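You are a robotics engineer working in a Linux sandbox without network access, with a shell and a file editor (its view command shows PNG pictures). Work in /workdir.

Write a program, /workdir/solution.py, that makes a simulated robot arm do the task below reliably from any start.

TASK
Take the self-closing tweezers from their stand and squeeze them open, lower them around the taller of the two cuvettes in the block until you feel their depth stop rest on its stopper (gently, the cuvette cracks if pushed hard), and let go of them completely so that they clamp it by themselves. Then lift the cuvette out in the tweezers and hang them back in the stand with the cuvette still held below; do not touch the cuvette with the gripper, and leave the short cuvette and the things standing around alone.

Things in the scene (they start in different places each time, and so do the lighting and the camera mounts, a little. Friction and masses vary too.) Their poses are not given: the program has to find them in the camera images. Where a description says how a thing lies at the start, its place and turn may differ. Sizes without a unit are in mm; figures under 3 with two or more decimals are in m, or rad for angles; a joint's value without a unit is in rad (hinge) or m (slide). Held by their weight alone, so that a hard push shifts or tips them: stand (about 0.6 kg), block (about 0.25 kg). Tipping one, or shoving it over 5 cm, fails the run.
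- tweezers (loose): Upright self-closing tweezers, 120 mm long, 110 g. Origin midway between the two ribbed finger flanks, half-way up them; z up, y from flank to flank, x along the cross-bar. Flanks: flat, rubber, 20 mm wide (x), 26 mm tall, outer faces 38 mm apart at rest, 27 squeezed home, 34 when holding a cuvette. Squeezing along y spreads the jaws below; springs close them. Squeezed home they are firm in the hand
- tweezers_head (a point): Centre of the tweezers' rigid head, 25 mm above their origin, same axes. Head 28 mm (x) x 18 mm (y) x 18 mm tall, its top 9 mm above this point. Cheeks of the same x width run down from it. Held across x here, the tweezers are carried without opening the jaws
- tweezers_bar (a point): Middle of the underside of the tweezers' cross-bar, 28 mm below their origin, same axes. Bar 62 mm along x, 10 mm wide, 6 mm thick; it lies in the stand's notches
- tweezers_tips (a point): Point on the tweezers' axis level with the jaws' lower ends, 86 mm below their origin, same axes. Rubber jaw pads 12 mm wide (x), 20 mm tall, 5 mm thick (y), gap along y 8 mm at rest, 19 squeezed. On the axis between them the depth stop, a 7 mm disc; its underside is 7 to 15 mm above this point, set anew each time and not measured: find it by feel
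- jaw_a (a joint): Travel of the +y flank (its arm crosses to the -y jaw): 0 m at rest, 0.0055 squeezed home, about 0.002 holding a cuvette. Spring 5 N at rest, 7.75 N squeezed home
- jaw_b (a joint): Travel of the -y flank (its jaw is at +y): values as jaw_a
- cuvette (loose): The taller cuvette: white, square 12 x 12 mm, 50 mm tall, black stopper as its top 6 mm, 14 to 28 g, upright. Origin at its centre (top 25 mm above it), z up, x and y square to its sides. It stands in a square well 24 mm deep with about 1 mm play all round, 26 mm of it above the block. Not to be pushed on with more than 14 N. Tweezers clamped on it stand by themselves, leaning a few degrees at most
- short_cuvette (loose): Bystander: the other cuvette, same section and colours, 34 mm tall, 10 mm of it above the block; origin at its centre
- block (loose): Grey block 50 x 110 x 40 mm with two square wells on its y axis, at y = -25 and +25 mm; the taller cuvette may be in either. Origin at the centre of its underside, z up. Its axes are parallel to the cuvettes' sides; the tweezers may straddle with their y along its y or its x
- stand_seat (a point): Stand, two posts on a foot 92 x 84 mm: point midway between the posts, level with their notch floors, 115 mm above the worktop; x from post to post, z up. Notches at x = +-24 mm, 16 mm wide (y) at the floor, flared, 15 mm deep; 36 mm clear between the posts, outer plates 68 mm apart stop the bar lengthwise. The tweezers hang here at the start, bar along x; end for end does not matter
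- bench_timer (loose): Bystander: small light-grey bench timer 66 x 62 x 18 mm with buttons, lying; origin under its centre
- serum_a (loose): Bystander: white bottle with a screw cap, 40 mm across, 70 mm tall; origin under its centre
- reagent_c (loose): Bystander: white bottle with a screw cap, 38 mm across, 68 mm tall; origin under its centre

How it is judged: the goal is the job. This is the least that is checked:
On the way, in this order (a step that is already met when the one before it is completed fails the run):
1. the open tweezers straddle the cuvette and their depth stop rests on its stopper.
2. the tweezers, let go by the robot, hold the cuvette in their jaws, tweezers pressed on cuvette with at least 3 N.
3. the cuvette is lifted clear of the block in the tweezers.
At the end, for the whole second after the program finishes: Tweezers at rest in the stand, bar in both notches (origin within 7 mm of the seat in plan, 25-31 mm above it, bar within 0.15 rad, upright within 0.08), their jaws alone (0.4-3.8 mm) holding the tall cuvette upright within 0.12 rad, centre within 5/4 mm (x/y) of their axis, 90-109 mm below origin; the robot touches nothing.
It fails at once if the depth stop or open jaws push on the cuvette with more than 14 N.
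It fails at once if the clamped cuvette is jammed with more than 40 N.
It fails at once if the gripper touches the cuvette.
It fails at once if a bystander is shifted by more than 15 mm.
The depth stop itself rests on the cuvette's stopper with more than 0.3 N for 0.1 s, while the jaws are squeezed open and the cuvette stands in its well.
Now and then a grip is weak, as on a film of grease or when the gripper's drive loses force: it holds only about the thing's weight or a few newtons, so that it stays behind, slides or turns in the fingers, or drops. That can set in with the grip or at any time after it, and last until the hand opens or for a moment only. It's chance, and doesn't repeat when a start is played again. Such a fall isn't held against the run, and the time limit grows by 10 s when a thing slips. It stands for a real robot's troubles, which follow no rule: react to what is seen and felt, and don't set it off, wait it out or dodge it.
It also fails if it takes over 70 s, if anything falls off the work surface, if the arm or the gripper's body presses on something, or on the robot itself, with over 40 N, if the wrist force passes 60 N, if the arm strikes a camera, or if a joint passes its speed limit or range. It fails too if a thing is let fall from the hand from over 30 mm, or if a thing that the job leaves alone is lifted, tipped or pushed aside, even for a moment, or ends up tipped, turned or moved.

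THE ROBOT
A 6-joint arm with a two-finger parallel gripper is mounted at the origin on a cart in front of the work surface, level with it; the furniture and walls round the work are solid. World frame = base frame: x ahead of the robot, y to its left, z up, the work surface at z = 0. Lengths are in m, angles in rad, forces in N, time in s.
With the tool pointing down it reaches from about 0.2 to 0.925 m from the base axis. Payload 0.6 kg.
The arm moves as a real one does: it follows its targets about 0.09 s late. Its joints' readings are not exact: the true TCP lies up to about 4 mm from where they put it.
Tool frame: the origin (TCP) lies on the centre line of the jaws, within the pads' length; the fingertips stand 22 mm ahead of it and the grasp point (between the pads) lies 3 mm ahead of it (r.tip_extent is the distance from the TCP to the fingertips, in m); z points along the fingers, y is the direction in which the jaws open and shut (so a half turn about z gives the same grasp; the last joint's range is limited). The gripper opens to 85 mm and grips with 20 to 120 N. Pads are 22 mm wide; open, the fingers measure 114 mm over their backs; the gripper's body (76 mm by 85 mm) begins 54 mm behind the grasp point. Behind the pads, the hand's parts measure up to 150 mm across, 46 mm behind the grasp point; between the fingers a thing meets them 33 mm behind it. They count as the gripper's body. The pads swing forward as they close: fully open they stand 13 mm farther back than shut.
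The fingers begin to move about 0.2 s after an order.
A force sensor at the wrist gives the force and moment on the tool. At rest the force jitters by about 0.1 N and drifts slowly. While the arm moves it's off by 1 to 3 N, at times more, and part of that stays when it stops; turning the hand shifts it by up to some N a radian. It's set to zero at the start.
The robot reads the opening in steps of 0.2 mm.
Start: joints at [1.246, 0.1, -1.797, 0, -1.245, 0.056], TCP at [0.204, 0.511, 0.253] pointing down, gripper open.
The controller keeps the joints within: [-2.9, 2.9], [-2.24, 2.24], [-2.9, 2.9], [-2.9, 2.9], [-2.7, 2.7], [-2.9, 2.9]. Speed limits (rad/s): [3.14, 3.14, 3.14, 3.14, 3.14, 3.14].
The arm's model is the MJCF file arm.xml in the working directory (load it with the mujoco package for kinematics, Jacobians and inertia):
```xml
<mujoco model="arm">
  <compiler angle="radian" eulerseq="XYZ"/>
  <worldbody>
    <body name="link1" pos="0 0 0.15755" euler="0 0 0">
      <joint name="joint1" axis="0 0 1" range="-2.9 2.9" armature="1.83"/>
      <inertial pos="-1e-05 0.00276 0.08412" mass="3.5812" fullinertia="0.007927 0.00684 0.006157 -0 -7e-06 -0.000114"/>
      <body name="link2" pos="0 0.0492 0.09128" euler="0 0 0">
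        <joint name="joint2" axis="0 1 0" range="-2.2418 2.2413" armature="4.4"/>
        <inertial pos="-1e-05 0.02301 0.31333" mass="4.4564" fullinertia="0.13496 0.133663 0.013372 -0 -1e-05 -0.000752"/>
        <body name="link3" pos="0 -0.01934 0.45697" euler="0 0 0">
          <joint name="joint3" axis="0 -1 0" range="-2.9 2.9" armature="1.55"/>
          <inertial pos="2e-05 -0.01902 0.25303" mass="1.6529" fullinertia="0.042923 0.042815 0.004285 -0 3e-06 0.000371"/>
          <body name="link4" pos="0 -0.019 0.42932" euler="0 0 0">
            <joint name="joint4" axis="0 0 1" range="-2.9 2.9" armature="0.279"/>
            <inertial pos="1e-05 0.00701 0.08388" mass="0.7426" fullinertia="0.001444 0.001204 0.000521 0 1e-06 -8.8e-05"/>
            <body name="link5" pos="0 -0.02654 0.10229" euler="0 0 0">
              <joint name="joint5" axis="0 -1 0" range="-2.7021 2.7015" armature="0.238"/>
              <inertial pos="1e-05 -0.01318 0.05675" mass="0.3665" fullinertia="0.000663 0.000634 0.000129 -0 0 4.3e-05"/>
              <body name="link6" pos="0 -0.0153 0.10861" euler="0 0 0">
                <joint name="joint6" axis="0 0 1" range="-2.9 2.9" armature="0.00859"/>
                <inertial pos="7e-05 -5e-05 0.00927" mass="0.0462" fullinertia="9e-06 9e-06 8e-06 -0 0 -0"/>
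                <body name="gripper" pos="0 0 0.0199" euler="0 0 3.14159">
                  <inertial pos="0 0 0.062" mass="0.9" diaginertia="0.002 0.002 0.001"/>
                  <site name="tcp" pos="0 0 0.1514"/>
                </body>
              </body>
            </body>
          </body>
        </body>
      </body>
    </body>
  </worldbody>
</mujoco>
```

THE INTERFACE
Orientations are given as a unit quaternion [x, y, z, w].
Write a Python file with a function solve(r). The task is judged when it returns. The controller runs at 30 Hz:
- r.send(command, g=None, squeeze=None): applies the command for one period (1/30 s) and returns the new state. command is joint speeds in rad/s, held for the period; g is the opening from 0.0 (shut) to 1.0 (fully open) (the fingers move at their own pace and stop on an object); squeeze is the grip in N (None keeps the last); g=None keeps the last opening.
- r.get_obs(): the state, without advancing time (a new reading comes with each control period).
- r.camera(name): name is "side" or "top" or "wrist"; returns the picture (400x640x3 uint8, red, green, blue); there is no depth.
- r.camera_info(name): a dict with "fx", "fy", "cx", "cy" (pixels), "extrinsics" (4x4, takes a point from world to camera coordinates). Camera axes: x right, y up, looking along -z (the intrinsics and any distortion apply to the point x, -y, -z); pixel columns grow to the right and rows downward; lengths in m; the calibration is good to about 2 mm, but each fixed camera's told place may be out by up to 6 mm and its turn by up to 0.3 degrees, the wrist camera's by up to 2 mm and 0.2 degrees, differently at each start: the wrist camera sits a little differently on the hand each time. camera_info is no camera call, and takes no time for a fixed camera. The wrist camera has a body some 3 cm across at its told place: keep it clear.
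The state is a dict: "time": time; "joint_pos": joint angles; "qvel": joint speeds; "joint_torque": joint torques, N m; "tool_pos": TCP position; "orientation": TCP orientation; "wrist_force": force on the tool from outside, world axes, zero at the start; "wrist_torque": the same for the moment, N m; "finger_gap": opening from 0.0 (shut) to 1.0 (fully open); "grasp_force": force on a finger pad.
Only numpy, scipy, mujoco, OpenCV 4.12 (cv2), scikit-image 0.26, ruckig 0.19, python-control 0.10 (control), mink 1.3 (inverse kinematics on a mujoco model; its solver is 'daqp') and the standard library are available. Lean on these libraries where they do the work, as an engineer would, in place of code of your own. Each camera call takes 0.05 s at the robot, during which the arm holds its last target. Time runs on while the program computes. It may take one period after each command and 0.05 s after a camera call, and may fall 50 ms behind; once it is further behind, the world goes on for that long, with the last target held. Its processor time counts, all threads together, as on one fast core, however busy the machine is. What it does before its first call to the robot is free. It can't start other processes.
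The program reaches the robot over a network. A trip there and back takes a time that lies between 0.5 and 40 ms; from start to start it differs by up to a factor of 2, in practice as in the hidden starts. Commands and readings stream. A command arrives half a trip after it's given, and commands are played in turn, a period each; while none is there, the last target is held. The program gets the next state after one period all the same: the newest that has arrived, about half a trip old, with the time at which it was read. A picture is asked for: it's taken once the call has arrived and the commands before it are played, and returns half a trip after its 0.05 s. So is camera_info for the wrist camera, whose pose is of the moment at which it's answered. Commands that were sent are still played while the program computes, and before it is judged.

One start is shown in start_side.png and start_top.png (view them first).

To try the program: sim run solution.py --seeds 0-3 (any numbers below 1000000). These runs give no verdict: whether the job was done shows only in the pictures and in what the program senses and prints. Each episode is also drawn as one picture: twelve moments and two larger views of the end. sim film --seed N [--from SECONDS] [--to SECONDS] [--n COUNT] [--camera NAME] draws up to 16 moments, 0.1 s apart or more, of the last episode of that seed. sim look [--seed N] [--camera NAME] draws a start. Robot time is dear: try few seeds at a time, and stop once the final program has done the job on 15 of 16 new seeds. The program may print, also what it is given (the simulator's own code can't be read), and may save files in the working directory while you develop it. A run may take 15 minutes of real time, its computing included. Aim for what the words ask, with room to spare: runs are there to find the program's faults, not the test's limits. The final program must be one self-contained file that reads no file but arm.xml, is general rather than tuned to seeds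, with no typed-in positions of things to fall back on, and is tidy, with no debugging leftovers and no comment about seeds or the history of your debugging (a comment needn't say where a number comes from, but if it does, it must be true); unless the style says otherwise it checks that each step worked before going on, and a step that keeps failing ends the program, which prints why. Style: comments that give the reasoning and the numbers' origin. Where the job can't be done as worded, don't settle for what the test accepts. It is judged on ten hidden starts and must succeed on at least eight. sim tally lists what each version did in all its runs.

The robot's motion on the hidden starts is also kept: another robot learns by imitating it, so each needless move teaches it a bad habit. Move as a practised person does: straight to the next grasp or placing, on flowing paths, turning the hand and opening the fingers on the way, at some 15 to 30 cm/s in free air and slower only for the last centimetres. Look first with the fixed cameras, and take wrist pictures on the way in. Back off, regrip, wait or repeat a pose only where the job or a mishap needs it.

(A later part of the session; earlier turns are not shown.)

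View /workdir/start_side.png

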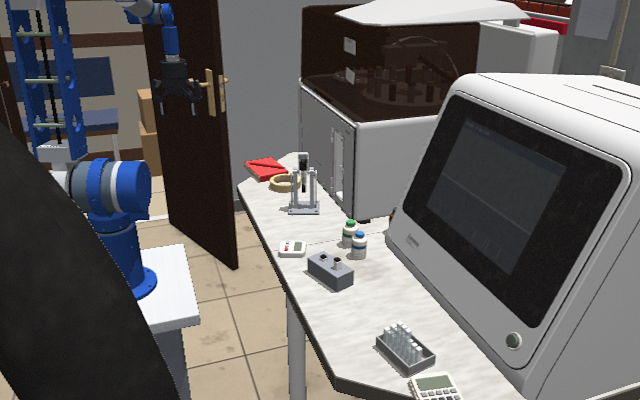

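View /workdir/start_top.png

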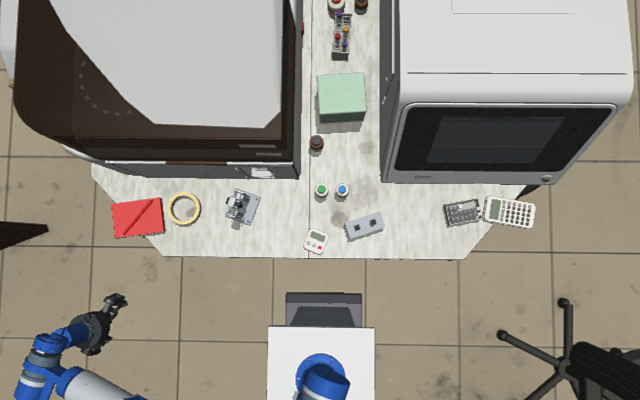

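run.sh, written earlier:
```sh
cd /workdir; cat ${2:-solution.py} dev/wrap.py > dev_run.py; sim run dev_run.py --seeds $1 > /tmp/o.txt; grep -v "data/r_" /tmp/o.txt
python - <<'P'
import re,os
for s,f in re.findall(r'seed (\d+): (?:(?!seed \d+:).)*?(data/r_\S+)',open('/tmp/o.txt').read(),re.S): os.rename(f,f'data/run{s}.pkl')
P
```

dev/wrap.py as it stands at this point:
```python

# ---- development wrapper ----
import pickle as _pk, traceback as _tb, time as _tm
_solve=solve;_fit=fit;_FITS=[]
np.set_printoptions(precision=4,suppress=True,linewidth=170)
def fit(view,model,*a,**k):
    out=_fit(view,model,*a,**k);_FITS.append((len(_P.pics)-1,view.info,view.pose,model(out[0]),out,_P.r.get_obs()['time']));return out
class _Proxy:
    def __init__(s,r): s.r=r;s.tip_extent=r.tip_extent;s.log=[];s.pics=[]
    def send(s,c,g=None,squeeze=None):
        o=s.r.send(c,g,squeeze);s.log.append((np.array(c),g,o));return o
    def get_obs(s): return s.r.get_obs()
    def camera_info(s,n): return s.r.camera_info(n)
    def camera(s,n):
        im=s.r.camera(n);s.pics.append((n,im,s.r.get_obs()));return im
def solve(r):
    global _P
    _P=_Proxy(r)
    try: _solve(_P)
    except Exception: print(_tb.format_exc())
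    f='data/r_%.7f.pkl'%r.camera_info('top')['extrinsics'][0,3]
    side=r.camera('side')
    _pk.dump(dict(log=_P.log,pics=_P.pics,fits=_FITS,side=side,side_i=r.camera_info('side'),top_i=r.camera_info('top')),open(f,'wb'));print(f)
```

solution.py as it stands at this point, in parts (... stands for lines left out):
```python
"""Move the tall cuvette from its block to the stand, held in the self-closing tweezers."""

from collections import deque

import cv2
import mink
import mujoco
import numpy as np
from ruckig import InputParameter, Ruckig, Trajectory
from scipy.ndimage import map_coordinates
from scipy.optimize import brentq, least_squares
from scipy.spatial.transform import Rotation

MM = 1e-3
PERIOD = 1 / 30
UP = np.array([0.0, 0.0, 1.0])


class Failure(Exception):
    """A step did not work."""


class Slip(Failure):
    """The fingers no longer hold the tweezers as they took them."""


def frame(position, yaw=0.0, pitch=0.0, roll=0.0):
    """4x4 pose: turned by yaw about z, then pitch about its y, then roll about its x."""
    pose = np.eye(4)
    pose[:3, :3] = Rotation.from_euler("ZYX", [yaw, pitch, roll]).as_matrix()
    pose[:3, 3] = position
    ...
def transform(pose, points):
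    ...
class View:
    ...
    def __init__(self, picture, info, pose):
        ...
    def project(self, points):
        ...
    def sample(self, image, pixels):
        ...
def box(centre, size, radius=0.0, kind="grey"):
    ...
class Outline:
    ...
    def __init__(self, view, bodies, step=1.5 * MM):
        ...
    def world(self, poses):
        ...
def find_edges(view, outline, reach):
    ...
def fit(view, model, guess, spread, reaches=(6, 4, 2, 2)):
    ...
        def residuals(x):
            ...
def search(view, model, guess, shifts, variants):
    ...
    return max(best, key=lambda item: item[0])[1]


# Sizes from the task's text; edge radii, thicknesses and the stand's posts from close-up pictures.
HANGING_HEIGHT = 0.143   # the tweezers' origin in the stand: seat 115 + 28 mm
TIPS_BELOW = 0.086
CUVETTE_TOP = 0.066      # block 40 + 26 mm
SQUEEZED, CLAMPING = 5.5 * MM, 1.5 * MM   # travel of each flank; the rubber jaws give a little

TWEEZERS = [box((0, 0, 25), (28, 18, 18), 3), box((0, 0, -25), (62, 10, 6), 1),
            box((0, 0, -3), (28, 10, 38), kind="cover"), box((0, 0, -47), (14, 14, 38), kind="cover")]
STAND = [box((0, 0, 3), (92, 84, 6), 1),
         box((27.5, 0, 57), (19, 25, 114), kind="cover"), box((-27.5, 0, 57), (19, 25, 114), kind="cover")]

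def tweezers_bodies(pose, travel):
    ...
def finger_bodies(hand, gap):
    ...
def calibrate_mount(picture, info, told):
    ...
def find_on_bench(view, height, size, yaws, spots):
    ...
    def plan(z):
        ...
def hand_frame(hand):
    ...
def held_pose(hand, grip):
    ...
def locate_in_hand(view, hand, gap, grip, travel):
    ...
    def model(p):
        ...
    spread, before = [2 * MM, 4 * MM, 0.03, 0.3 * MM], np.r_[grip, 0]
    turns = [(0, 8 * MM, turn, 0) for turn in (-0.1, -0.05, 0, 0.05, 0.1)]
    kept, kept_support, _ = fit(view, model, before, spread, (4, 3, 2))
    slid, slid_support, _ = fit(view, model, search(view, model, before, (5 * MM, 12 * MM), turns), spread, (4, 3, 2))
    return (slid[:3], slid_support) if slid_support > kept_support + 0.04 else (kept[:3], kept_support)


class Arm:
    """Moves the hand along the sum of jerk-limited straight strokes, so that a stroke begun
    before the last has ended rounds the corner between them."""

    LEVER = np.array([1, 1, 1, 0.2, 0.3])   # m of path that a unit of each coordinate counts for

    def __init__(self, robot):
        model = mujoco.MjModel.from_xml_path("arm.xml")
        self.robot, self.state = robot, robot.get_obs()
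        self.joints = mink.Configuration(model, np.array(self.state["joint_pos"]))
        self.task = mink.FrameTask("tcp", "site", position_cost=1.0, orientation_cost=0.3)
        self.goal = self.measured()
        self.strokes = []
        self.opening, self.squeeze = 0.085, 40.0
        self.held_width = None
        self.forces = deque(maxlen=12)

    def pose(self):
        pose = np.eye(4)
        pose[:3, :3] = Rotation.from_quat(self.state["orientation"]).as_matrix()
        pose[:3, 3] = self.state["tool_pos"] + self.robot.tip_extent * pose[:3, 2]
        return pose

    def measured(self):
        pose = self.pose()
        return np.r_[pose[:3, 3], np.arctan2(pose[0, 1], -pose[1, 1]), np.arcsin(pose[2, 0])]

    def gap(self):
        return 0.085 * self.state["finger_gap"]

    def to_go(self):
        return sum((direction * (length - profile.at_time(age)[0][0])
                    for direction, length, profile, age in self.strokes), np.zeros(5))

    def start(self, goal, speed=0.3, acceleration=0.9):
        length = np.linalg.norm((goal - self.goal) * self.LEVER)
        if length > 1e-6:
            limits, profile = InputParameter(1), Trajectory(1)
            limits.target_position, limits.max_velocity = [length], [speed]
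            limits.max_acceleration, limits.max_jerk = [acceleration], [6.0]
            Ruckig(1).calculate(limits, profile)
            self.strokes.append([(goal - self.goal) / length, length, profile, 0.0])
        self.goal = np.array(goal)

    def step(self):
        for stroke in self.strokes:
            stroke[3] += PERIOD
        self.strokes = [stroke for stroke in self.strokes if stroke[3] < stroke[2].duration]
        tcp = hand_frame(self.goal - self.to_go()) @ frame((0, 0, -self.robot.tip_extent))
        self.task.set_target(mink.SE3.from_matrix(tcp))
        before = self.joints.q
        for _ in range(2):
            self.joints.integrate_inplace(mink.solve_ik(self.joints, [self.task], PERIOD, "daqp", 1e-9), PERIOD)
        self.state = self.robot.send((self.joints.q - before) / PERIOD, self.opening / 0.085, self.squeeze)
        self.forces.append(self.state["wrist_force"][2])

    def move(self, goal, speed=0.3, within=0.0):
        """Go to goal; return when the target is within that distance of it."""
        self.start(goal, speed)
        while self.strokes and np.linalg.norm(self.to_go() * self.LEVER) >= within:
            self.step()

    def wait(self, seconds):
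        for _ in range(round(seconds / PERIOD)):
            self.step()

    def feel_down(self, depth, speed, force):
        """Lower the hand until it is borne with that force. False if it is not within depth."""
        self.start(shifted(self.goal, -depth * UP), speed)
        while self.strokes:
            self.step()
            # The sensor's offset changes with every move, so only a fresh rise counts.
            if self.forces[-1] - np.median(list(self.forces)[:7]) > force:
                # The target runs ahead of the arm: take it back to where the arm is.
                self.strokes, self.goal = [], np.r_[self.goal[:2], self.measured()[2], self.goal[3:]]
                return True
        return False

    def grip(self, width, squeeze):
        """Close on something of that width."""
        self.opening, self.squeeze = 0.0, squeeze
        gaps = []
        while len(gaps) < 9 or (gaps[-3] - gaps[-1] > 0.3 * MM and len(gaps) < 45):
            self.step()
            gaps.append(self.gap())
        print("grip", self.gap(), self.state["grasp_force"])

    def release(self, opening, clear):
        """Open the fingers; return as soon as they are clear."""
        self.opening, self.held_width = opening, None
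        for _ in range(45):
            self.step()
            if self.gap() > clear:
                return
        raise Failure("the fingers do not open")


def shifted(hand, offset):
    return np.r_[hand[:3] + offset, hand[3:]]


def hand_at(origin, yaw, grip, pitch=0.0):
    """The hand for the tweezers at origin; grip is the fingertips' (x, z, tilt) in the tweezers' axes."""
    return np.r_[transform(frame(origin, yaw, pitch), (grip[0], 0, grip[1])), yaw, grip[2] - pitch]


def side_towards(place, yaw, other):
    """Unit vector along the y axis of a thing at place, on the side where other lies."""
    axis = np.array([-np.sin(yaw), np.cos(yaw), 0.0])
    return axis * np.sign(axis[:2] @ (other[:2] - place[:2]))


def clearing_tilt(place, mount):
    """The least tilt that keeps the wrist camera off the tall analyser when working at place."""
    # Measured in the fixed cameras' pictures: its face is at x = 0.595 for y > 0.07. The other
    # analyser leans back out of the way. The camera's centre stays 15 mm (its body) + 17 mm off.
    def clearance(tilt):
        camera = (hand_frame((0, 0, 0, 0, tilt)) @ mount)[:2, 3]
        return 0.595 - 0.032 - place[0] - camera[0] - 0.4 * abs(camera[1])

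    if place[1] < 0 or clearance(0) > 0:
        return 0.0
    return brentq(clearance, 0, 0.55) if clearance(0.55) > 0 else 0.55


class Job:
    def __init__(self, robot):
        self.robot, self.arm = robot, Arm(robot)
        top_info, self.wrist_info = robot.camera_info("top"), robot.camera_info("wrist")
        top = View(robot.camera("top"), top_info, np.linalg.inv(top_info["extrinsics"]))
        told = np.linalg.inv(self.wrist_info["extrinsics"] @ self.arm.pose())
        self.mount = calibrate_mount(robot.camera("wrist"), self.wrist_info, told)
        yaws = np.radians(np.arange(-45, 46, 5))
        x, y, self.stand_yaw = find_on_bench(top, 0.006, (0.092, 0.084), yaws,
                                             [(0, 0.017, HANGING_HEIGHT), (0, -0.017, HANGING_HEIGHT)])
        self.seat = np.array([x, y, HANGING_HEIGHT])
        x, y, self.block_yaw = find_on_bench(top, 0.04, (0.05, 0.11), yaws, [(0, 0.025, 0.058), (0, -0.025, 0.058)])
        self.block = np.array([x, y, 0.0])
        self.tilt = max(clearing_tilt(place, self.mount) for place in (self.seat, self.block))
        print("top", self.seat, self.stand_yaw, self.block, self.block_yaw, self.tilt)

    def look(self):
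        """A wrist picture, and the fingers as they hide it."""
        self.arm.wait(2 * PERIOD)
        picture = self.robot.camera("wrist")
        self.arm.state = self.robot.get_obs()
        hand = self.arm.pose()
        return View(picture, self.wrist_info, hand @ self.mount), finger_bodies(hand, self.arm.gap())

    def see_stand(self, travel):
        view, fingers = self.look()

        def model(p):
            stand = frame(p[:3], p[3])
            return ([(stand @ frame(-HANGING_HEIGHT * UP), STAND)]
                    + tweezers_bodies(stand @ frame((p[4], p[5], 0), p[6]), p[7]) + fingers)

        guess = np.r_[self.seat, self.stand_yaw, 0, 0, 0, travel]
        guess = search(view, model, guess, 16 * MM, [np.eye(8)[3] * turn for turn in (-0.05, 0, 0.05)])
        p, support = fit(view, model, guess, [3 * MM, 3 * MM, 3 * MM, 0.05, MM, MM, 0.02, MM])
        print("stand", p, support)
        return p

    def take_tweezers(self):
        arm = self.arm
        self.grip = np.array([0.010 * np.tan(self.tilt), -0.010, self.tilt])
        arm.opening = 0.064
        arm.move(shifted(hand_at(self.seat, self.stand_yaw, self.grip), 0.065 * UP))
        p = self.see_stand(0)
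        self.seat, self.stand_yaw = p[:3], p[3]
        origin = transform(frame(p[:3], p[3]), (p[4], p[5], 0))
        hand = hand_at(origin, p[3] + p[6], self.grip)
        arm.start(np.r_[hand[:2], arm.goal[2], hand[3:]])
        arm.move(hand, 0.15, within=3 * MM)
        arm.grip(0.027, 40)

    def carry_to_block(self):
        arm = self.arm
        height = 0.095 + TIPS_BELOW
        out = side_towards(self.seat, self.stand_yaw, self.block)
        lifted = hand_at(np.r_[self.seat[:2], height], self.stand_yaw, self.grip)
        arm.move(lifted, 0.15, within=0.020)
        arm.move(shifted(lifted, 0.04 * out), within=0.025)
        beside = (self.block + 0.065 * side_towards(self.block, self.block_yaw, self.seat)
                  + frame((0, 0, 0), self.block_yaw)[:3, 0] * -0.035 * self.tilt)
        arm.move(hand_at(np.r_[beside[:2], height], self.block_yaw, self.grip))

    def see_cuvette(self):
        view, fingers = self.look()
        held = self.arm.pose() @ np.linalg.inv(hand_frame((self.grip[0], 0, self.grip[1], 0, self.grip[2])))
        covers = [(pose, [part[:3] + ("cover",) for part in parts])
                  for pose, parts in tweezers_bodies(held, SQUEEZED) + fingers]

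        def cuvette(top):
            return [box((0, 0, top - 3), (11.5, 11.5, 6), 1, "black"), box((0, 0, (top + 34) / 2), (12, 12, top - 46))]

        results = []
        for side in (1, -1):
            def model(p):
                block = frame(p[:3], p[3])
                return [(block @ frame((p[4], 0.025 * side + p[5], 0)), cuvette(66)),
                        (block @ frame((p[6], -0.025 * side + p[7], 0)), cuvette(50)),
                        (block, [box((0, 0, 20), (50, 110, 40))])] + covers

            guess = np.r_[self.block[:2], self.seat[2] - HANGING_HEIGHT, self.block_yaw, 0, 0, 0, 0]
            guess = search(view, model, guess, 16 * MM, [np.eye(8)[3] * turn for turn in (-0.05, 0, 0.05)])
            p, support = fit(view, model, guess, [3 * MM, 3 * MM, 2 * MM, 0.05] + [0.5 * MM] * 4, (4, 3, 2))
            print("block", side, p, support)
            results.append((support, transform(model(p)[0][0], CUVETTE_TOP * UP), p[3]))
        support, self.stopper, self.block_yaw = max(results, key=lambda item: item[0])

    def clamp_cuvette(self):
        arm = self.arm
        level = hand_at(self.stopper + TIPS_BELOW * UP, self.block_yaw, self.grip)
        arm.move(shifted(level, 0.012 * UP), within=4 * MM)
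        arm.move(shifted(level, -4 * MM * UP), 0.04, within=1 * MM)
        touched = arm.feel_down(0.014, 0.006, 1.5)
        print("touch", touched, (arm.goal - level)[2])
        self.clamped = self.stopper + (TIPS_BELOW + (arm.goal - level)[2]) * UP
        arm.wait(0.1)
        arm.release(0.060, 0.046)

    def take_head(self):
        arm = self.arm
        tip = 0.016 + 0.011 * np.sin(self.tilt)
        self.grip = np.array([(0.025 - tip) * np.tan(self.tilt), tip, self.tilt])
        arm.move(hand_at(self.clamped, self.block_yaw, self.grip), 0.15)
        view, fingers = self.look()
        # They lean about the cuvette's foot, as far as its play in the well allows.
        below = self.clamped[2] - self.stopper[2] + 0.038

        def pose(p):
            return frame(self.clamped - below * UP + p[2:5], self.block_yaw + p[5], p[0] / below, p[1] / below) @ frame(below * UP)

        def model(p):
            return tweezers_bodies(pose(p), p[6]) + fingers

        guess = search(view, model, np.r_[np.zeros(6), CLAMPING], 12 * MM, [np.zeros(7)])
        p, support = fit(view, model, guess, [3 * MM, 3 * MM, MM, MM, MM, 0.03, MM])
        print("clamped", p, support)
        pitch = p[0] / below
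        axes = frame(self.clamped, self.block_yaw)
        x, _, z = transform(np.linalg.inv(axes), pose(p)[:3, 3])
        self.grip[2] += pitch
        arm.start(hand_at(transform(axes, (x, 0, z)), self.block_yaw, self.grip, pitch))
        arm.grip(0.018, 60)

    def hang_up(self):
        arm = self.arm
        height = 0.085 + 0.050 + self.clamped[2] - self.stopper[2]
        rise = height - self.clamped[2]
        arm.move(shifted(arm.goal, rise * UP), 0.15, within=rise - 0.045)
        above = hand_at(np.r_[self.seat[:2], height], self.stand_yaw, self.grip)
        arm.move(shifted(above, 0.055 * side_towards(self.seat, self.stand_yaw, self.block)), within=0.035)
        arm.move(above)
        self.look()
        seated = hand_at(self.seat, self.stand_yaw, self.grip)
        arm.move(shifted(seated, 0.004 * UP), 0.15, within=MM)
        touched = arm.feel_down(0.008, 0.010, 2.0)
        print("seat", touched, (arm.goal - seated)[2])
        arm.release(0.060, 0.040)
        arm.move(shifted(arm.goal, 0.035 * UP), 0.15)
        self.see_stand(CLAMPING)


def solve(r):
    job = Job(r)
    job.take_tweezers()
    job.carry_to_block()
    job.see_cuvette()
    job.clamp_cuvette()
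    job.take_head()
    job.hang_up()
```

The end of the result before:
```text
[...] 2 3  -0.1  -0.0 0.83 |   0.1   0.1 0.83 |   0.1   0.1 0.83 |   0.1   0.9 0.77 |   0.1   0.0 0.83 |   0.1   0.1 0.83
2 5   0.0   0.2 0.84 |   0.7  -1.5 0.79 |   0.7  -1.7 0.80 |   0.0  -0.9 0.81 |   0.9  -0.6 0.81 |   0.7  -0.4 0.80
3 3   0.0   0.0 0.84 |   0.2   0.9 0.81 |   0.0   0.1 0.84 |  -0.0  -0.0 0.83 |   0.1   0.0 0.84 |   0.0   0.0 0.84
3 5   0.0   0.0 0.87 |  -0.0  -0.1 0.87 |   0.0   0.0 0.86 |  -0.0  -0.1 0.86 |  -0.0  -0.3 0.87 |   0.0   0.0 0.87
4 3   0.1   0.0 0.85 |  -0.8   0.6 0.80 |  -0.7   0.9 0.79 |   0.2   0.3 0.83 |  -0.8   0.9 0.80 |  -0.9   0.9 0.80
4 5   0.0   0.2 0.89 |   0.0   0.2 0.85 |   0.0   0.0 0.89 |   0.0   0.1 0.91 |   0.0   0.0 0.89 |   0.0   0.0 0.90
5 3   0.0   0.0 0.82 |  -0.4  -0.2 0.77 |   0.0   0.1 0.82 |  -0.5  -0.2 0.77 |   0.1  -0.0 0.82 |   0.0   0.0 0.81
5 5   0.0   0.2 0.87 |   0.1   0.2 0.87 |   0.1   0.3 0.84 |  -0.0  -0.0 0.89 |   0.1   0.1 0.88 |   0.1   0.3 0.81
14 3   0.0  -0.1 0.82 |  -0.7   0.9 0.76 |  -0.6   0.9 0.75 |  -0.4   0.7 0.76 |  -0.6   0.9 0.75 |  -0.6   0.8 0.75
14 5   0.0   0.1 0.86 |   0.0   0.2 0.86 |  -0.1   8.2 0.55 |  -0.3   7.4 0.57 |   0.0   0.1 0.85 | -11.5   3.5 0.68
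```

```bash
cd /workdir; python - <<'E'
s=open('solution.py').read()
s=s.replace('''class Failure(Exception):
    """A step did not work."""


class Slip(Failure):
    """The fingers no longer hold the tweezers as they took them."""
''','''class Failure(Exception):
    """The job cannot go on."""


class Setback(Exception):
    """A step did not work, but can be tried again."""
''')
s=s.replace("from ruckig import InputParameter","from ruckig import ControlInterface, InputParameter")
s=s.replace('"""Move the tall cuvette from its block to the stand, held in the self-closing tweezers."""','''"""Move the tall cuvette from its block to the stand, held in the self-closing tweezers.

The top camera finds stand and block to about a centimetre. On the way in to each, a box model
is fitted to the edges in a wrist picture, which places them relative to the hand and so
cancels the arm's own error. Heights are found by feel.

The tweezers are taken by their flanks (squeezed open) and later by their head (jaws left shut).
The head is taken across its y, with the fingertips just above the flanks: the hand then needs
no quarter turn, and its 150 mm width never points at the analyser behind the work.
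"""''')
s=s.replace("UP = np.array([0.0, 0.0, 1.0])\n","UP = np.array([0.0, 0.0, 1.0])\nTRIES = 4\n")
s=s.replace("SQUEEZED, CLAMPING =","""CARRY_HEIGHT = 0.220     # of the origin: the cuvette ends up to 129 mm below it, the bottles are 70 mm tall
FLANKS_WIDTH, HEAD_WIDTH = 0.027, 0.018
OPEN = 0.062             # 12 mm or more either side of the flanks
SQUEEZED, CLAMPING =""")
s=s[:s.index('class Arm')]+'''class Arm:
    """Moves the hand along the sum of jerk-limited straight strokes, so that a stroke begun
    before the last has ended rounds the corner between them."""

    LEVER = np.array([1, 1, 1, 0.2, 0.3])   # m of path that a unit of each coordinate counts for

    def __init__(self, robot):
        model = mujoco.MjModel.from_xml_path("arm.xml")
        self.robot, self.state = robot, robot.get_obs()
        self.joints = mink.Configuration(model, np.array(self.state["joint_pos"]))
        self.task = mink.FrameTask("tcp", "site", position_cost=1.0, orientation_cost=0.3)
        self.goal = self.measured()
        self.strokes = []   # [direction, ruckig profile, age]
        self.opening, self.squeeze = OPEN, 40.0
        self.held_gap = None
        self.gaps, self.forces = deque(maxlen=5), deque(maxlen=12)

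    def pose(self):
        pose = np.eye(4)
        pose[:3, :3] = Rotation.from_quat(self.state["orientation"]).as_matrix()
        pose[:3, 3] = self.state["tool_pos"] + self.robot.tip_extent * pose[:3, 2]
        return pose

    def measured(self):
        pose = self.pose()
        return np.r_[pose[:3, 3], np.arctan2(pose[0, 1], -pose[1, 1]), np.arcsin(pose[2, 0])]

    def gap(self):
        return 0.085 * self.state["finger_gap"]

    def to_go(self):
        return sum((direction * (profile.at_time(profile.duration)[0][0] - profile.at_time(age)[0][0])
                    for direction, profile, age in self.strokes), np.zeros(5))

    def add_stroke(self, direction, **inputs):
        parameters, profile = InputParameter(1), Trajectory(1)
        for name, value in inputs.items():
            setattr(parameters, name, value)
        Ruckig(1).calculate(parameters, profile)
        self.strokes.append([direction, profile, 0.0])

    def start(self, goal, speed=0.3):
        length = np.linalg.norm((goal - self.goal) * self.LEVER)
        if length > 1e-6:
            self.add_stroke((goal - self.goal) / length, target_position=[length],
                            max_velocity=[speed], max_acceleration=[0.9], max_jerk=[6.0])
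        self.goal = np.array(goal)

    def brake(self):
        target, running, self.strokes = self.goal - self.to_go(), self.strokes, []
        for direction, profile, age in running:
            _, velocity, acceleration = profile.at_time(age)
            self.add_stroke(direction, control_interface=ControlInterface.Velocity, current_velocity=velocity,
                            current_acceleration=acceleration, max_acceleration=[2.0], max_jerk=[30.0])
        self.goal = target + self.to_go()
        self.wait(0.25)

    def step(self):
        """One control period. Raises Setback if the fingers' gap shows that the grip has changed."""
        for stroke in self.strokes:
            stroke[2] += PERIOD
        self.strokes = [stroke for stroke in self.strokes if stroke[2] < stroke[1].duration]
        tcp = hand_frame(self.goal - self.to_go()) @ frame((0, 0, -self.robot.tip_extent))
        self.task.set_target(mink.SE3.from_matrix(tcp))
        before = self.joints.q
        for _ in range(2):
            self.joints.integrate_inplace(mink.solve_ik(self.joints, [self.task], PERIOD, "daqp", 1e-9), PERIOD)
        self.state = self.robot.send((self.joints.q - before) / PERIOD, self.opening / 0.085, self.squeeze)
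        self.forces.append(self.state["wrist_force"])
        self.gaps.append(self.gap())
        if self.held_gap is not None:
            lost, yielded = self.gap() < self.held_gap - 3 * MM, min(self.gaps) > self.held_gap + 3 * MM
            if lost or yielded:
                self.held_gap = None
                self.brake()
                raise Setback("the tweezers slipped" if lost else "the grip gave way")

    def baseline(self):
        """The force 0.2 to 0.4 s ago. The sensor's offset changes with every move, so only a
        fresh change means contact."""
        return np.median(list(self.forces)[:7], axis=0)

    def move(self, goal, speed=0.3, within=0.0):
        """Go to goal; return when the target is within that distance of it."""
        self.start(goal, speed)
        while self.strokes and np.linalg.norm(self.to_go() * self.LEVER) >= within:
            self.step()
            # Motion alone shifts the reading by up to about 5 N.
            if np.linalg.norm(self.forces[-1] - self.baseline()) > 8:
                self.strokes, self.goal = [], self.measured()
                self.wait(0.3)
                raise Setback("bumped into something")

    def wait(self, seconds):
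        for _ in range(round(seconds / PERIOD)):
            self.step()

    def feel_down(self, lowest, speed):
        """Lower the hand until what it holds rests on something, but not below lowest."""
        while self.goal[2] > lowest:
            self.start(np.r_[self.goal[:2], lowest, self.goal[3:]], speed)
            while self.strokes:
                self.step()
                free = self.baseline()[2]
                if self.forces[-1][2] - free > 1.5:
                    # The target runs ahead of the arm: take it back to where the arm is.
                    self.strokes, self.goal[2] = [], self.measured()[2]
                    self.wait(0.1)
                    if self.forces[-1][2] - free > 0.9:
                        return
        raise Setback("felt nothing where the tweezers should come to rest")

    def grip(self, width, squeeze):
        """Close on something of that width."""
        self.opening, self.squeeze, self.held_gap = 0.0, squeeze, None
        self.wait(0.3)   # the fingers start 0.2 s after the order
        for _ in range(30):
            if self.gaps[-3] - self.gaps[-1] < 0.3 * MM:
                break
            self.step()
        # The gap reads about 1.4 mm short under load.
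        if abs(self.gap() + 1.4 * MM - width) > 2 * MM or self.state["grasp_force"] < 0.6 * squeeze:
            reason = f"poor grip: {self.gap() / MM:.1f} mm, {self.state['grasp_force']:.0f} N"
            self.release()
            raise Setback(reason)
        self.held_gap = self.gap()

    def release(self):
        """Open the fingers; return as soon as they are clear of the flanks."""
        self.opening, self.held_gap = OPEN, None
        for _ in range(45):
            self.step()
            if self.gap() > 0.045:
                return
        raise Failure("the fingers do not open")


def shifted(hand, offset):
    return np.r_[hand[:3] + offset, hand[3:]]


def hand_at(origin, yaw, grip, pitch=0.0):
    """The hand for the tweezers at origin, held with that grip."""
    return np.r_[transform(frame(origin, yaw, pitch), (grip[0], 0, grip[1])), yaw, grip[2] - pitch]


def flank_grip(tilt):
    """Pads centred on the flanks; the head stays 4 mm or more short of the palm."""
    return np.array([0.010 * np.tan(tilt), -0.010, tilt])


def head_grip(tilt):
    """Pads centred on the head, their lowest corner 3 mm above the flanks' top."""
    z = 0.016 + 0.011 * np.sin(tilt)
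    return np.array([(0.025 - z) * np.tan(tilt), z, tilt])


def side_towards(place, yaw, other):
    """Unit vector along the y axis of a thing at place, on the side where other lies."""
    axis = np.array([-np.sin(yaw), np.cos(yaw), 0.0])
    return axis * np.sign(axis[:2] @ (other[:2] - place[:2]))


def clearing_tilt(place, mount):
    """The least tilt that keeps the wrist camera off the tall analyser when working at place."""
    # Measured in the fixed cameras' pictures: its face is at x = 0.595, on the left half of the
    # bench. The other analyser leans back out of the way. The camera's centre keeps 32 mm off:
    # 15 for its body, the rest for the top camera's error; a turned hand adds its sideways offset.
    def clearance(tilt):
        camera = (hand_frame((0, 0, 0, 0, tilt)) @ mount)[:2, 3]
        return 0.595 - 0.032 - place[0] - camera[0] - 0.4 * abs(camera[1])

    if place[1] < 0 or clearance(0) > 0:
        return 0.0
    return brentq(clearance, 0, 0.55) if clearance(0.55) > 0 else 0.55


def locate_stand(view, covers, seat, yaw):
    """The seat's place (as the origin of tweezers hung in its middle) and yaw, and the origin
    and yaw of the tweezers that hang there."""
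    def model(p):
        stand = frame(p[:3], p[3])
        return ([(stand @ frame(-HANGING_HEIGHT * UP), STAND)]
                + tweezers_bodies(stand @ frame((p[4], p[5], 0), p[6]), 0) + covers)

    turns = [np.eye(7)[3] * turn for turn in (-0.05, 0, 0.05)]
    guess = search(view, model, np.r_[seat, yaw, 0, 0, 0], 18 * MM, turns)
    p, support, black = fit(view, model, guess, [3 * MM] * 3 + [0.05, 1.5 * MM, 1.5 * MM, 0.03])
    if min(support, black) < 0.55:
        raise Failure("the tweezers are not to be seen hanging in the stand")
    return p[:3], p[3], model(p)[1][0][:3, 3], p[3] + p[6]


def locate_cuvette(view, covers, block, yaw):
    """The centre of the tall cuvette's top, and the block's yaw. Both ways round are fitted:
    seen from the side, only the right one puts both stoppers where they are."""
    def cuvette(top):
        return [box((0, 0, top - 3), (11.5, 11.5, 6), 1, "black"), box((0, 0, (top + 34) / 2), (12, 12, top - 46))]

    results = []
    for side in (1, -1):
        def model(p, y=0.025 * side):
            base = frame(p[:3], p[3])
            return [(base @ frame((p[4], y + p[5], 0)), cuvette(66)), (base @ frame((p[6], p[7] - y, 0)), cuvette(50)),
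                    (base, [box((0, 0, 20), (50, 110, 40))])] + covers

        turns = [np.eye(8)[3] * turn for turn in (-0.05, 0, 0.05)]
        guess = search(view, model, np.r_[block, yaw, 0, 0, 0, 0], 18 * MM, turns)
        p, support, black = fit(view, model, guess, [3 * MM, 3 * MM, 2 * MM, 0.05] + [0.5 * MM] * 4, (4, 3, 2))
        results.append(((support + black) / 2, transform(model(p)[0][0], CUVETTE_TOP * UP), p[3]))
    wrong, right = sorted(results, key=lambda item: item[0])
    if right[0] < 0.65 or right[0] - wrong[0] < 0.06:
        raise Setback("cannot make out the tall cuvette")
    return right[1:]


def locate_released(view, covers, origin, yaw, play):
    """Tweezers left at origin with the cuvette in their jaws, the cuvette free to move by play:
    their offset from there (in axes turned by yaw), and their yaw, pitch and roll from upright."""
    below = 0.11   # they lean about the cuvette, this far under their origin

    def offset(p):
        return frame(p[2:5] - below * UP, p[5], p[0] / below, p[1] / below) @ frame(below * UP)

    def model(p):
        return tweezers_bodies(frame(origin, yaw) @ offset(p), p[6]) + covers

    guess = search(view, model, np.r_[np.zeros(6), CLAMPING], 12 * MM, [np.zeros(7)])
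    p, support, black = fit(view, model, guess, [3 * MM, 3 * MM, play, play, 2 * MM, 0.03, MM])
    if min(support, black) < 0.55:
        raise Failure("the tweezers are not where they were left")
    if p[6] < CLAMPING / 2:
        raise Failure("the jaws have closed on nothing")
    return offset(p)[:3, 3], np.array([p[5], p[0] / below, p[1] / below])


class Job:
    def __init__(self, robot):
        self.robot, self.arm = robot, Arm(robot)
        top_info, self.wrist_info = robot.camera_info("top"), robot.camera_info("wrist")
        top = View(robot.camera("top"), top_info, np.linalg.inv(top_info["extrinsics"]))
        told = np.linalg.inv(self.wrist_info["extrinsics"] @ self.arm.pose())
        self.mount = calibrate_mount(robot.camera("wrist"), self.wrist_info, told)
        # Stand and block face the robot, give or take 45 degrees.
        yaws = np.radians(np.arange(-45, 46, 5))
        flanks = [(0, 0.017, HANGING_HEIGHT), (0, -0.017, HANGING_HEIGHT)]
        x, y, self.stand_yaw = find_on_bench(top, 0.006, (0.092, 0.084), yaws, flanks)
        self.seat = np.array([x, y, HANGING_HEIGHT])
        stoppers = [(0, 0.025, 0.058), (0, -0.025, 0.058)]
        x, y, self.block_yaw = find_on_bench(top, 0.04, (0.05, 0.11), yaws, stoppers)
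        self.block = np.array([x, y, 0.0])
        self.tilt = max(clearing_tilt(place, self.mount) for place in (self.seat, self.block))
        self.grip, self.travel = flank_grip(self.tilt), 0.0

    def look(self, settle=2 * PERIOD):
        """A wrist picture, and the fingers as they hide it."""
        self.arm.wait(settle)
        picture = self.robot.camera("wrist")
        self.arm.state = self.robot.get_obs()
        hand = self.arm.pose()
        return View(picture, self.wrist_info, hand @ self.mount), finger_bodies(hand, self.arm.gap())

    def update_grip(self, view):
        """Follow a slide of the tweezers in the fingers. False if they cannot be made out."""
        grip, support = locate_in_hand(view, self.arm.pose(), self.arm.gap(), self.grip, self.travel)
        if support < 0.65 or abs(grip[2] - self.tilt) > 0.12:
            return False
        self.grip = grip
        return True

    def take_by_flanks(self):
        arm = self.arm
        self.grip = flank_grip(self.tilt)
        # The fingertips look from 20 mm above the head.
        arm.move(hand_at(self.seat + 0.064 * UP, self.stand_yaw, self.grip))
        self.seat, self.stand_yaw, origin, yaw = locate_stand(*self.look(), self.seat, self.stand_yaw)
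        hand = hand_at(origin, yaw, self.grip)
        arm.start(np.r_[hand[:2], arm.goal[2], hand[3:]])
        arm.move(hand, 0.15, within=3 * MM)
        arm.grip(FLANKS_WIDTH, 40)
        self.travel = SQUEEZED

    def carry_to_block(self):
        """Out of the notches, sideways from between the posts, and on to a place just short of
        the block, from where the tweezers hide neither cuvette."""
        arm = self.arm
        # Tweezers that stay behind leave the pads after 23 mm: no sideways move before that shows.
        lifted = shifted(arm.goal, 0.050 * UP)
        arm.move(lifted, 0.15, within=0.012)
        arm.move(shifted(lifted, 0.04 * side_towards(self.seat, self.stand_yaw, self.block)), within=0.028)
        side = side_towards(self.block, self.block_yaw, self.seat)
        # The more the hand is tilted, the more its fingers hide of what lies straight below.
        beside = transform(frame(self.block, self.block_yaw), (-0.035 * self.tilt, 0, 0)) + 0.065 * side
        arm.move(hand_at(np.r_[beside[:2], self.seat[2] + 0.045], self.block_yaw, self.grip))

    def clamp_cuvette(self):
        """Straddle the tall cuvette, let go, and return the place of the tweezers' origin."""
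        arm = self.arm
        view, fingers = self.look()
        if not self.update_grip(view):
            raise Setback("the tweezers have moved in the fingers")
        held = tweezers_bodies(held_pose(arm.pose(), self.grip), SQUEEZED)
        covers = [(pose, [part[:3] + ("cover",) for part in parts]) for pose, parts in held]
        stopper, self.block_yaw = locate_cuvette(view, covers + fingers, self.block, self.block_yaw)
        level = hand_at(stopper + TIPS_BELOW * UP, self.block_yaw, self.grip)   # tips level with the stopper
        arm.move(shifted(level, 0.012 * UP), within=4 * MM)
        # The stop meets the stopper 7 to 15 mm further down; the pictures' heights are good to
        # about 2 mm. At 6 mm/s the arm's lag lets the force rise to some 3 N.
        arm.move(shifted(level, -3.5 * MM * UP), 0.04, within=MM)
        try:
            arm.feel_down(level[2] - 0.019, 0.006)
        except Setback:
            if arm.gap() < FLANKS_WIDTH + MM:
                raise
            # A grip that gave way has let the jaws close early: lifting would pull the cuvette out.
            arm.release()
            arm.grip(FLANKS_WIDTH, 40)
            arm.feel_down(level[2] - 0.019, 0.006)
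        arm.release()
        return stopper + (TIPS_BELOW + arm.goal[2] - level[2]) * UP

    def take_by_head(self, origin, yaw, offset, pitch):
        """The pads push a sideways lean upright; a lean along the bar is kept in the grip, and
        the hand's tilt undoes it on the way to the stand."""
        self.grip, self.travel = head_grip(self.tilt) + (0, 0, pitch), CLAMPING
        centre = transform(frame(origin, yaw), (offset[0], 0, offset[2]))
        self.arm.move(hand_at(centre, yaw, self.grip, pitch), 0.15, within=4 * MM)
        self.arm.grip(HEAD_WIDTH, 60)

    def hang_up(self):
        """Carry the tweezers in between the posts from the side and set the bar in the notches."""
        arm = self.arm
        above = hand_at(np.r_[self.seat[:2], CARRY_HEIGHT], self.stand_yaw, self.grip)
        # The last 20 mm of the rise overlap the carry: the cuvette is well out of its well by then.
        arm.move(np.r_[arm.goal[:2], above[2], arm.goal[3:]], 0.15, within=0.020)
        if np.linalg.norm((above - arm.goal)[:2]) > 0.06:
            arm.move(shifted(above, 0.055 * side_towards(self.seat, self.stand_yaw, arm.goal)), within=0.035)
        arm.move(above)
        # Tweezers that cannot be made out may have slid by the whole 20 mm or so that the pads cover.
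        margin = 0.004 if self.update_grip(self.look(settle=0)[0]) else 0.022
        seated = hand_at(self.seat, self.stand_yaw, self.grip)
        arm.start(np.r_[seated[:2], arm.goal[2], seated[3:]])
        arm.move(shifted(seated, margin * UP), 0.15, within=MM)
        arm.feel_down(seated[2] - 0.006, 0.010)
        arm.release()
        arm.move(hand_at(self.seat + 0.035 * UP, self.stand_yaw, head_grip(self.tilt)), 0.15)

    def recover(self):
        """After a setback: what is still in the fingers goes to the stand. Ends with them open."""
        arm = self.arm
        for _ in range(TRIES):
            if arm.opening > 0 or arm.gap() < HEAD_WIDTH / 2:
                arm.release()
                return
            if arm.gap() > FLANKS_WIDTH - 4 * MM:
                self.travel = min(SQUEEZED, 0.019 - arm.gap() / 2)
            elif self.grip[1] < 0.013 and self.travel > CLAMPING:
                # Slid off the flanks and caught by the head.
                self.grip, self.travel = head_grip(self.tilt), 0.0
            arm.held_gap = arm.gap()
            try:
                self.hang_up()
                return
            except Setback as setback:
                print(f"{setback}; trying again")
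        raise Failure("cannot get the tweezers back into the stand")

    def put_on_cuvette(self):
        for _ in range(TRIES):
            try:
                self.take_by_flanks()
                self.carry_to_block()
                return self.clamp_cuvette()
            except Setback as setback:
                print(f"{setback}; trying again")
                self.recover()
        raise Failure("cannot get the tweezers onto the cuvette")

    def bring_to_stand(self, clamped):
        arm = self.arm
        arm.move(hand_at(clamped, self.block_yaw, head_grip(self.tilt)), 0.15)
        for tries_left in range(TRIES, -1, -1):
            # After a slip the tweezers are back in the well or in the stand, whichever the hand is over.
            at_stand = np.linalg.norm((arm.goal[:3] - self.seat)[:2]) < np.linalg.norm((arm.goal[:3] - clamped)[:2])
            origin, yaw, play = (self.seat, self.stand_yaw, 3 * MM) if at_stand else (clamped, self.block_yaw, MM)
            offset, angles = locate_released(*self.look(), origin, yaw, play)
            if at_stand and np.all(np.abs(offset) < (5 * MM, 5 * MM, 3 * MM)) and np.all(np.abs(angles) < (0.1, 0.06, 0.06)):
                return
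            if tries_left:
                try:
                    self.take_by_head(origin, yaw, offset, angles[1])
                    self.hang_up()
                except Setback as setback:
                    print(f"{setback}; trying again")
                    self.recover()
        raise Failure("cannot get the tweezers to hang properly in the stand")


def solve(r):
    try:
        job = Job(r)
        job.bring_to_stand(job.put_on_cuvette())
    except (Failure, Setback) as reason:
        print(f"Stopped: {reason}.")
    else:
        print("Done: the tweezers hang in the stand with the tall cuvette in their jaws.")
'''
open('solution.py','w').write(s)
w=open('dev/wrap.py').read()
w=w.replace("class _Proxy","""def _trace(name,fmt):
    f=globals()[name]
    def g(*a):
        n=len(_FITS)
        try: out=f(*a)
        finally: sup=' '.join('%.2f/%.2f'%x[4][1:] for x in _FITS[n:]);print('%5.1f'%_P.r.get_obs()['time'],name[7:],sup,end=' ')
        print(fmt(a,out));return out
    globals()[name]=g
_trace('locate_stand',lambda a,o:(o[0],round(float(o[1]),2)))
_trace('locate_in_hand',lambda a,o:((o[0]-a[3])*1e3).round(1))
_trace('locate_cuvette',lambda a,o:(o[0],round(float(o[1]),2)))
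_trace('locate_released',lambda a,o:((o[0]*1e3).round(1),o[1].round(3),round(float(_FITS[-1][4][0][6])*1e3,1)))
_fd=Arm.feel_down
def _feel(s,low,sp):
    _fd(s,low,sp);print('      touch at %.1f'%((s.goal[2]-low)*1e3-(19 if sp<.008 else 6)))
Arm.feel_down=_feel
class _Proxy""")
w=w.replace("    side=r.camera('side')","""    G=[(l[2]['time'],l[2]['grasp_force']) for l in _P.log if l[1]==0];print('force dips',[(round(b[0],2),round(b[1])) for a,b in zip(G,G[1:]) if b[0]-a[0]<.4 and a[1]>30 and b[1]<.8*a[1]])
    side=r.camera('side')""")
open('dev/wrap.py','w').write(w)
E
sed -i 's/grep -v "data\/r_"/grep -v -e "data\/r_" -e printed: -e "drawn, pic"/' dev/run.sh; bash dev/run.sh 6-13
```

```text
seed 6: ran (16.03 s, 0.38 s of it while the program computed)
  peaks (forces smoothed over 0.04 s; joint_speed as a share of its limit): {'wrist_N': 6.75, 'joint_speed': 0.22}
      2.5 stand 0.91/0.99 (array([0.4419, 0.1914, 0.1441]), -0.09)
      6.0 in_hand 0.79/0.84 0.81/0.86 [-0.3  0.4 -0.6]
      6.1 cuvette 0.81/1.00 0.60/0.00 (array([ 0.4373, -0.1846,  0.067 ]), -0.08)
          touch at -7.6
      9.0 released 0.91/0.95 (array([-0.3,  1. , -0.4]), array([ 0.003, -0.001, -0.008]), 1.4)
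     12.2 in_hand 0.90/1.00 0.90/1.00 [-0.5 -0.1  4. ]
          touch at -0.0
     14.7 released 0.85/0.88 (array([-0.5, -0.7, -1.6]), array([-0.002, -0.013,  0.001]), 1.3)
    Done: the tweezers hang in the stand with the tall cuvette in their jaws.
    force dips []
seed 7: ran (15.98 s, 0.37 s of it while the program computed)
  peaks (forces smoothed over 0.04 s; joint_speed as a share of its limit): {'wrist_N': 7.19, 'joint_speed': 0.23}
      3.2 stand 0.93/0.97 (array([ 0.4393, -0.0824,  0.1444]), -0.21)
      6.3 in_hand 0.81/0.97 0.81/0.97 [ 0.1  1.7 -4.4]
      6.3 cuvette 0.68/0.09 0.82/1.00 (array([0.4562, 0.1513, 0.0666]), 0.01)
          touch at -8.5
      9.4 released 0.83/0.89 (array([-0.2,  1.8,  0.7]), array([ 0.008,  0.001, -0.022]), 1.4)
     12.1 in_hand 0.85/0.87 0.85/0.87 [-0.5 -0.   6.5]
          touch at -0.4
     14.6 released 0.94/0.97 (array([-0.3, -0.7, -1.7]), array([-0.001, -0.009, -0.   ]), 1.3)
    Done: the tweezers hang in the stand with the tall cuvette in their jaws.
    force dips []
seed 8: ran (16.83 s, 0.36 s of it while the program computed)
  peaks (forces smoothed over 0.04 s; joint_speed as a share of its limit): {'wrist_N': 6.29, 'joint_speed': 0.22}
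      2.2 stand 0.92/0.94 (array([0.4288, 0.248 , 0.144 ]), 0.24)
      6.0 in_hand 0.78/0.91 0.78/0.91 [ 0.1  1.4 -4.3]
      6.0 cuvette 0.62/0.16 0.86/1.00 (array([ 0.4372, -0.249 ,  0.067 ]), -0.07)
          touch at -8.9
      9.3 released 0.89/0.92 (array([0.4, 3.3, 0.6]), array([ 0.005,  0.002, -0.031]), 1.4)
     12.9 in_hand 0.88/0.93 0.88/0.93 [-0.1  0.4  2.1]
          touch at -0.6
     15.5 released 0.84/0.89 (array([-0.8, -1. , -2.5]), array([-0.004, -0.01 , -0.   ]), 1.2)
    Done: the tweezers hang in the stand with the tall cuvette in their jaws.
    force dips []
seed 9: ran (17.87 s, 0.38 s of it while the program computed)
  peaks (forces smoothed over 0.04 s; joint_speed as a share of its limit): {'wrist_N': 6.23, 'joint_speed': 0.23}
      3.3 stand 0.85/0.90 (array([ 0.4858, -0.1396,  0.1442]), 0.23)
      6.7 in_hand 0.85/0.97 0.85/0.97 [ 0.   1.1 -6.8]
      6.8 cuvette 0.85/1.00 0.63/0.00 (array([0.4317, 0.2236, 0.0667]), 0.41)
          touch at -13.2
     10.8 released 0.80/0.89 (array([-0.9, -0.6, -0.8]), array([-0.002, -0.011, -0.001]), 1.4)
     13.9 in_hand 0.77/0.88 0.77/0.88 [-0.8 -1.3  9.7]
          touch at -0.3
     16.5 released 0.87/0.97 (array([-0.7, -0.8, -1.6]), array([-0.005, -0.005,  0.001]), 1.3)
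    Done: the tweezers hang in the stand with the tall cuvette in their jaws.
    force dips []
seed 10: ran (17.87 s, 0.33 s of it while the program computed)
  peaks (forces smoothed over 0.04 s; joint_speed as a share of its limit): {'wrist_N': 5.8, 'joint_speed': 0.32}
      2.7 stand 0.91/0.95 (array([0.496 , 0.1375, 0.1439]), -0.27)
      6.5 in_hand 0.88/0.97 0.87/0.95 [-0.3  0.5 -3.4]
      6.5 cuvette 0.82/1.00 0.48/0.77 (array([ 0.3934, -0.2985,  0.0669]), -0.02)
          touch at -13.7
     10.5 released 0.92/0.98 (array([-0.8, -0. , -1.2]), array([-0.002,  0.001,  0.005]), 1.3)
     14.0 in_hand 0.86/0.97 0.86/0.97 [-0.9 -1.1  5.4]
          touch at 0.1
     16.5 released 0.91/0.92 (array([-0.2, -0.5, -0.3]), array([ 0.003,  0.014, -0.004]), 1.5)
    Done: the tweezers hang in the stand with the tall cuvette in their jaws.
    force dips []
seed 11: ran (17.07 s, 0.42 s of it while the program computed)
  peaks (forces smoothed over 0.04 s; joint_speed as a share of its limit): {'wrist_N': 7.25, 'joint_speed': 0.22}
      2.8 stand 0.86/0.97 (array([0.4695, 0.1254, 0.1441]), -0.37)
      6.1 in_hand 0.87/0.95 0.84/0.98 [ 0.8  2.4 -6. ]
      6.2 cuvette 0.78/1.00 0.62/0.20 (array([ 0.4326, -0.1921,  0.0674]), -0.52)
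          touch at -10.6
      9.6 released 0.93/1.00 (array([-0.7,  1.1, -1.5]), array([-0.004,  0.001, -0.012]), 1.1)
    bumped into something; trying again
     13.2 in_hand 0.83/0.96 0.83/0.96 [-1.2 -2.3  4.7]
          touch at -0.1
     15.7 released 0.81/0.84 (array([-1.5, -0.9, -3. ]), array([-0.003,  0.006,  0.007]), 1.2)
    Done: the tweezers hang in the stand with the tall cuvette in their jaws.
    force dips []
seed 12: ran (18.01 s, 0.4 s of it while the program computed)
  peaks (forces smoothed over 0.04 s; joint_speed as a share of its limit): {'wrist_N': 6.24, 'joint_speed': 0.26}
      3.5 stand 0.88/0.92 (array([ 0.5074, -0.1304,  0.1441]), -0.25)
      6.9 in_hand 0.80/0.91 0.81/0.91 [-0.   1.1 -4.5]
      7.0 cuvette 0.71/0.16 0.89/1.00 (array([0.4047, 0.1784, 0.0669]), -0.46)
          touch at -14.7
     11.0 released 0.92/0.97 (array([-0.2, -0.9, -0.2]), array([-0.001, -0.001,  0.001]), 1.4)
     14.1 in_hand 0.85/0.95 0.82/0.95 [-0.3 -0.2  1.3]
          touch at -0.5
     16.7 released 0.87/0.92 (array([-0.4, -0.7, -1.4]), array([-0.003, -0.017,  0.002]), 1.4)
    Done: the tweezers hang in the stand with the tall cuvette in their jaws.
    force dips []
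seed 13: ran (17.42 s, 0.38 s of it while the program computed)
  peaks (forces smoothed over 0.04 s; joint_speed as a share of its limit): {'wrist_N': 6.08, 'joint_speed': 0.37}
      3.5 stand 0.87/0.90 (array([ 0.4624, -0.17  ,  0.1442]), -0.18)
      6.7 in_hand 0.86/0.98 0.82/0.95 [-0.   1.3 -9. ]
      6.8 cuvette 0.64/0.11 0.86/1.00 (array([0.471 , 0.1036, 0.0667]), -0.53)
          touch at -13.4
     10.6 released 0.92/0.97 (array([-0.1, -0.6, -0.6]), array([-0.003,  0.003, -0.002]), 1.3)
     13.5 in_hand 0.91/0.96 0.91/0.96 [-0.3 -0.6 -3. ]
          touch at -0.7
     16.1 released 0.86/0.93 (array([-0.3, -0.9, -1.7]), array([-0.004, -0.018, -0.002]), 1.4)
    Done: the tweezers hang in the stand with the tall cuvette in their jaws.
    force dips []
8 run
```

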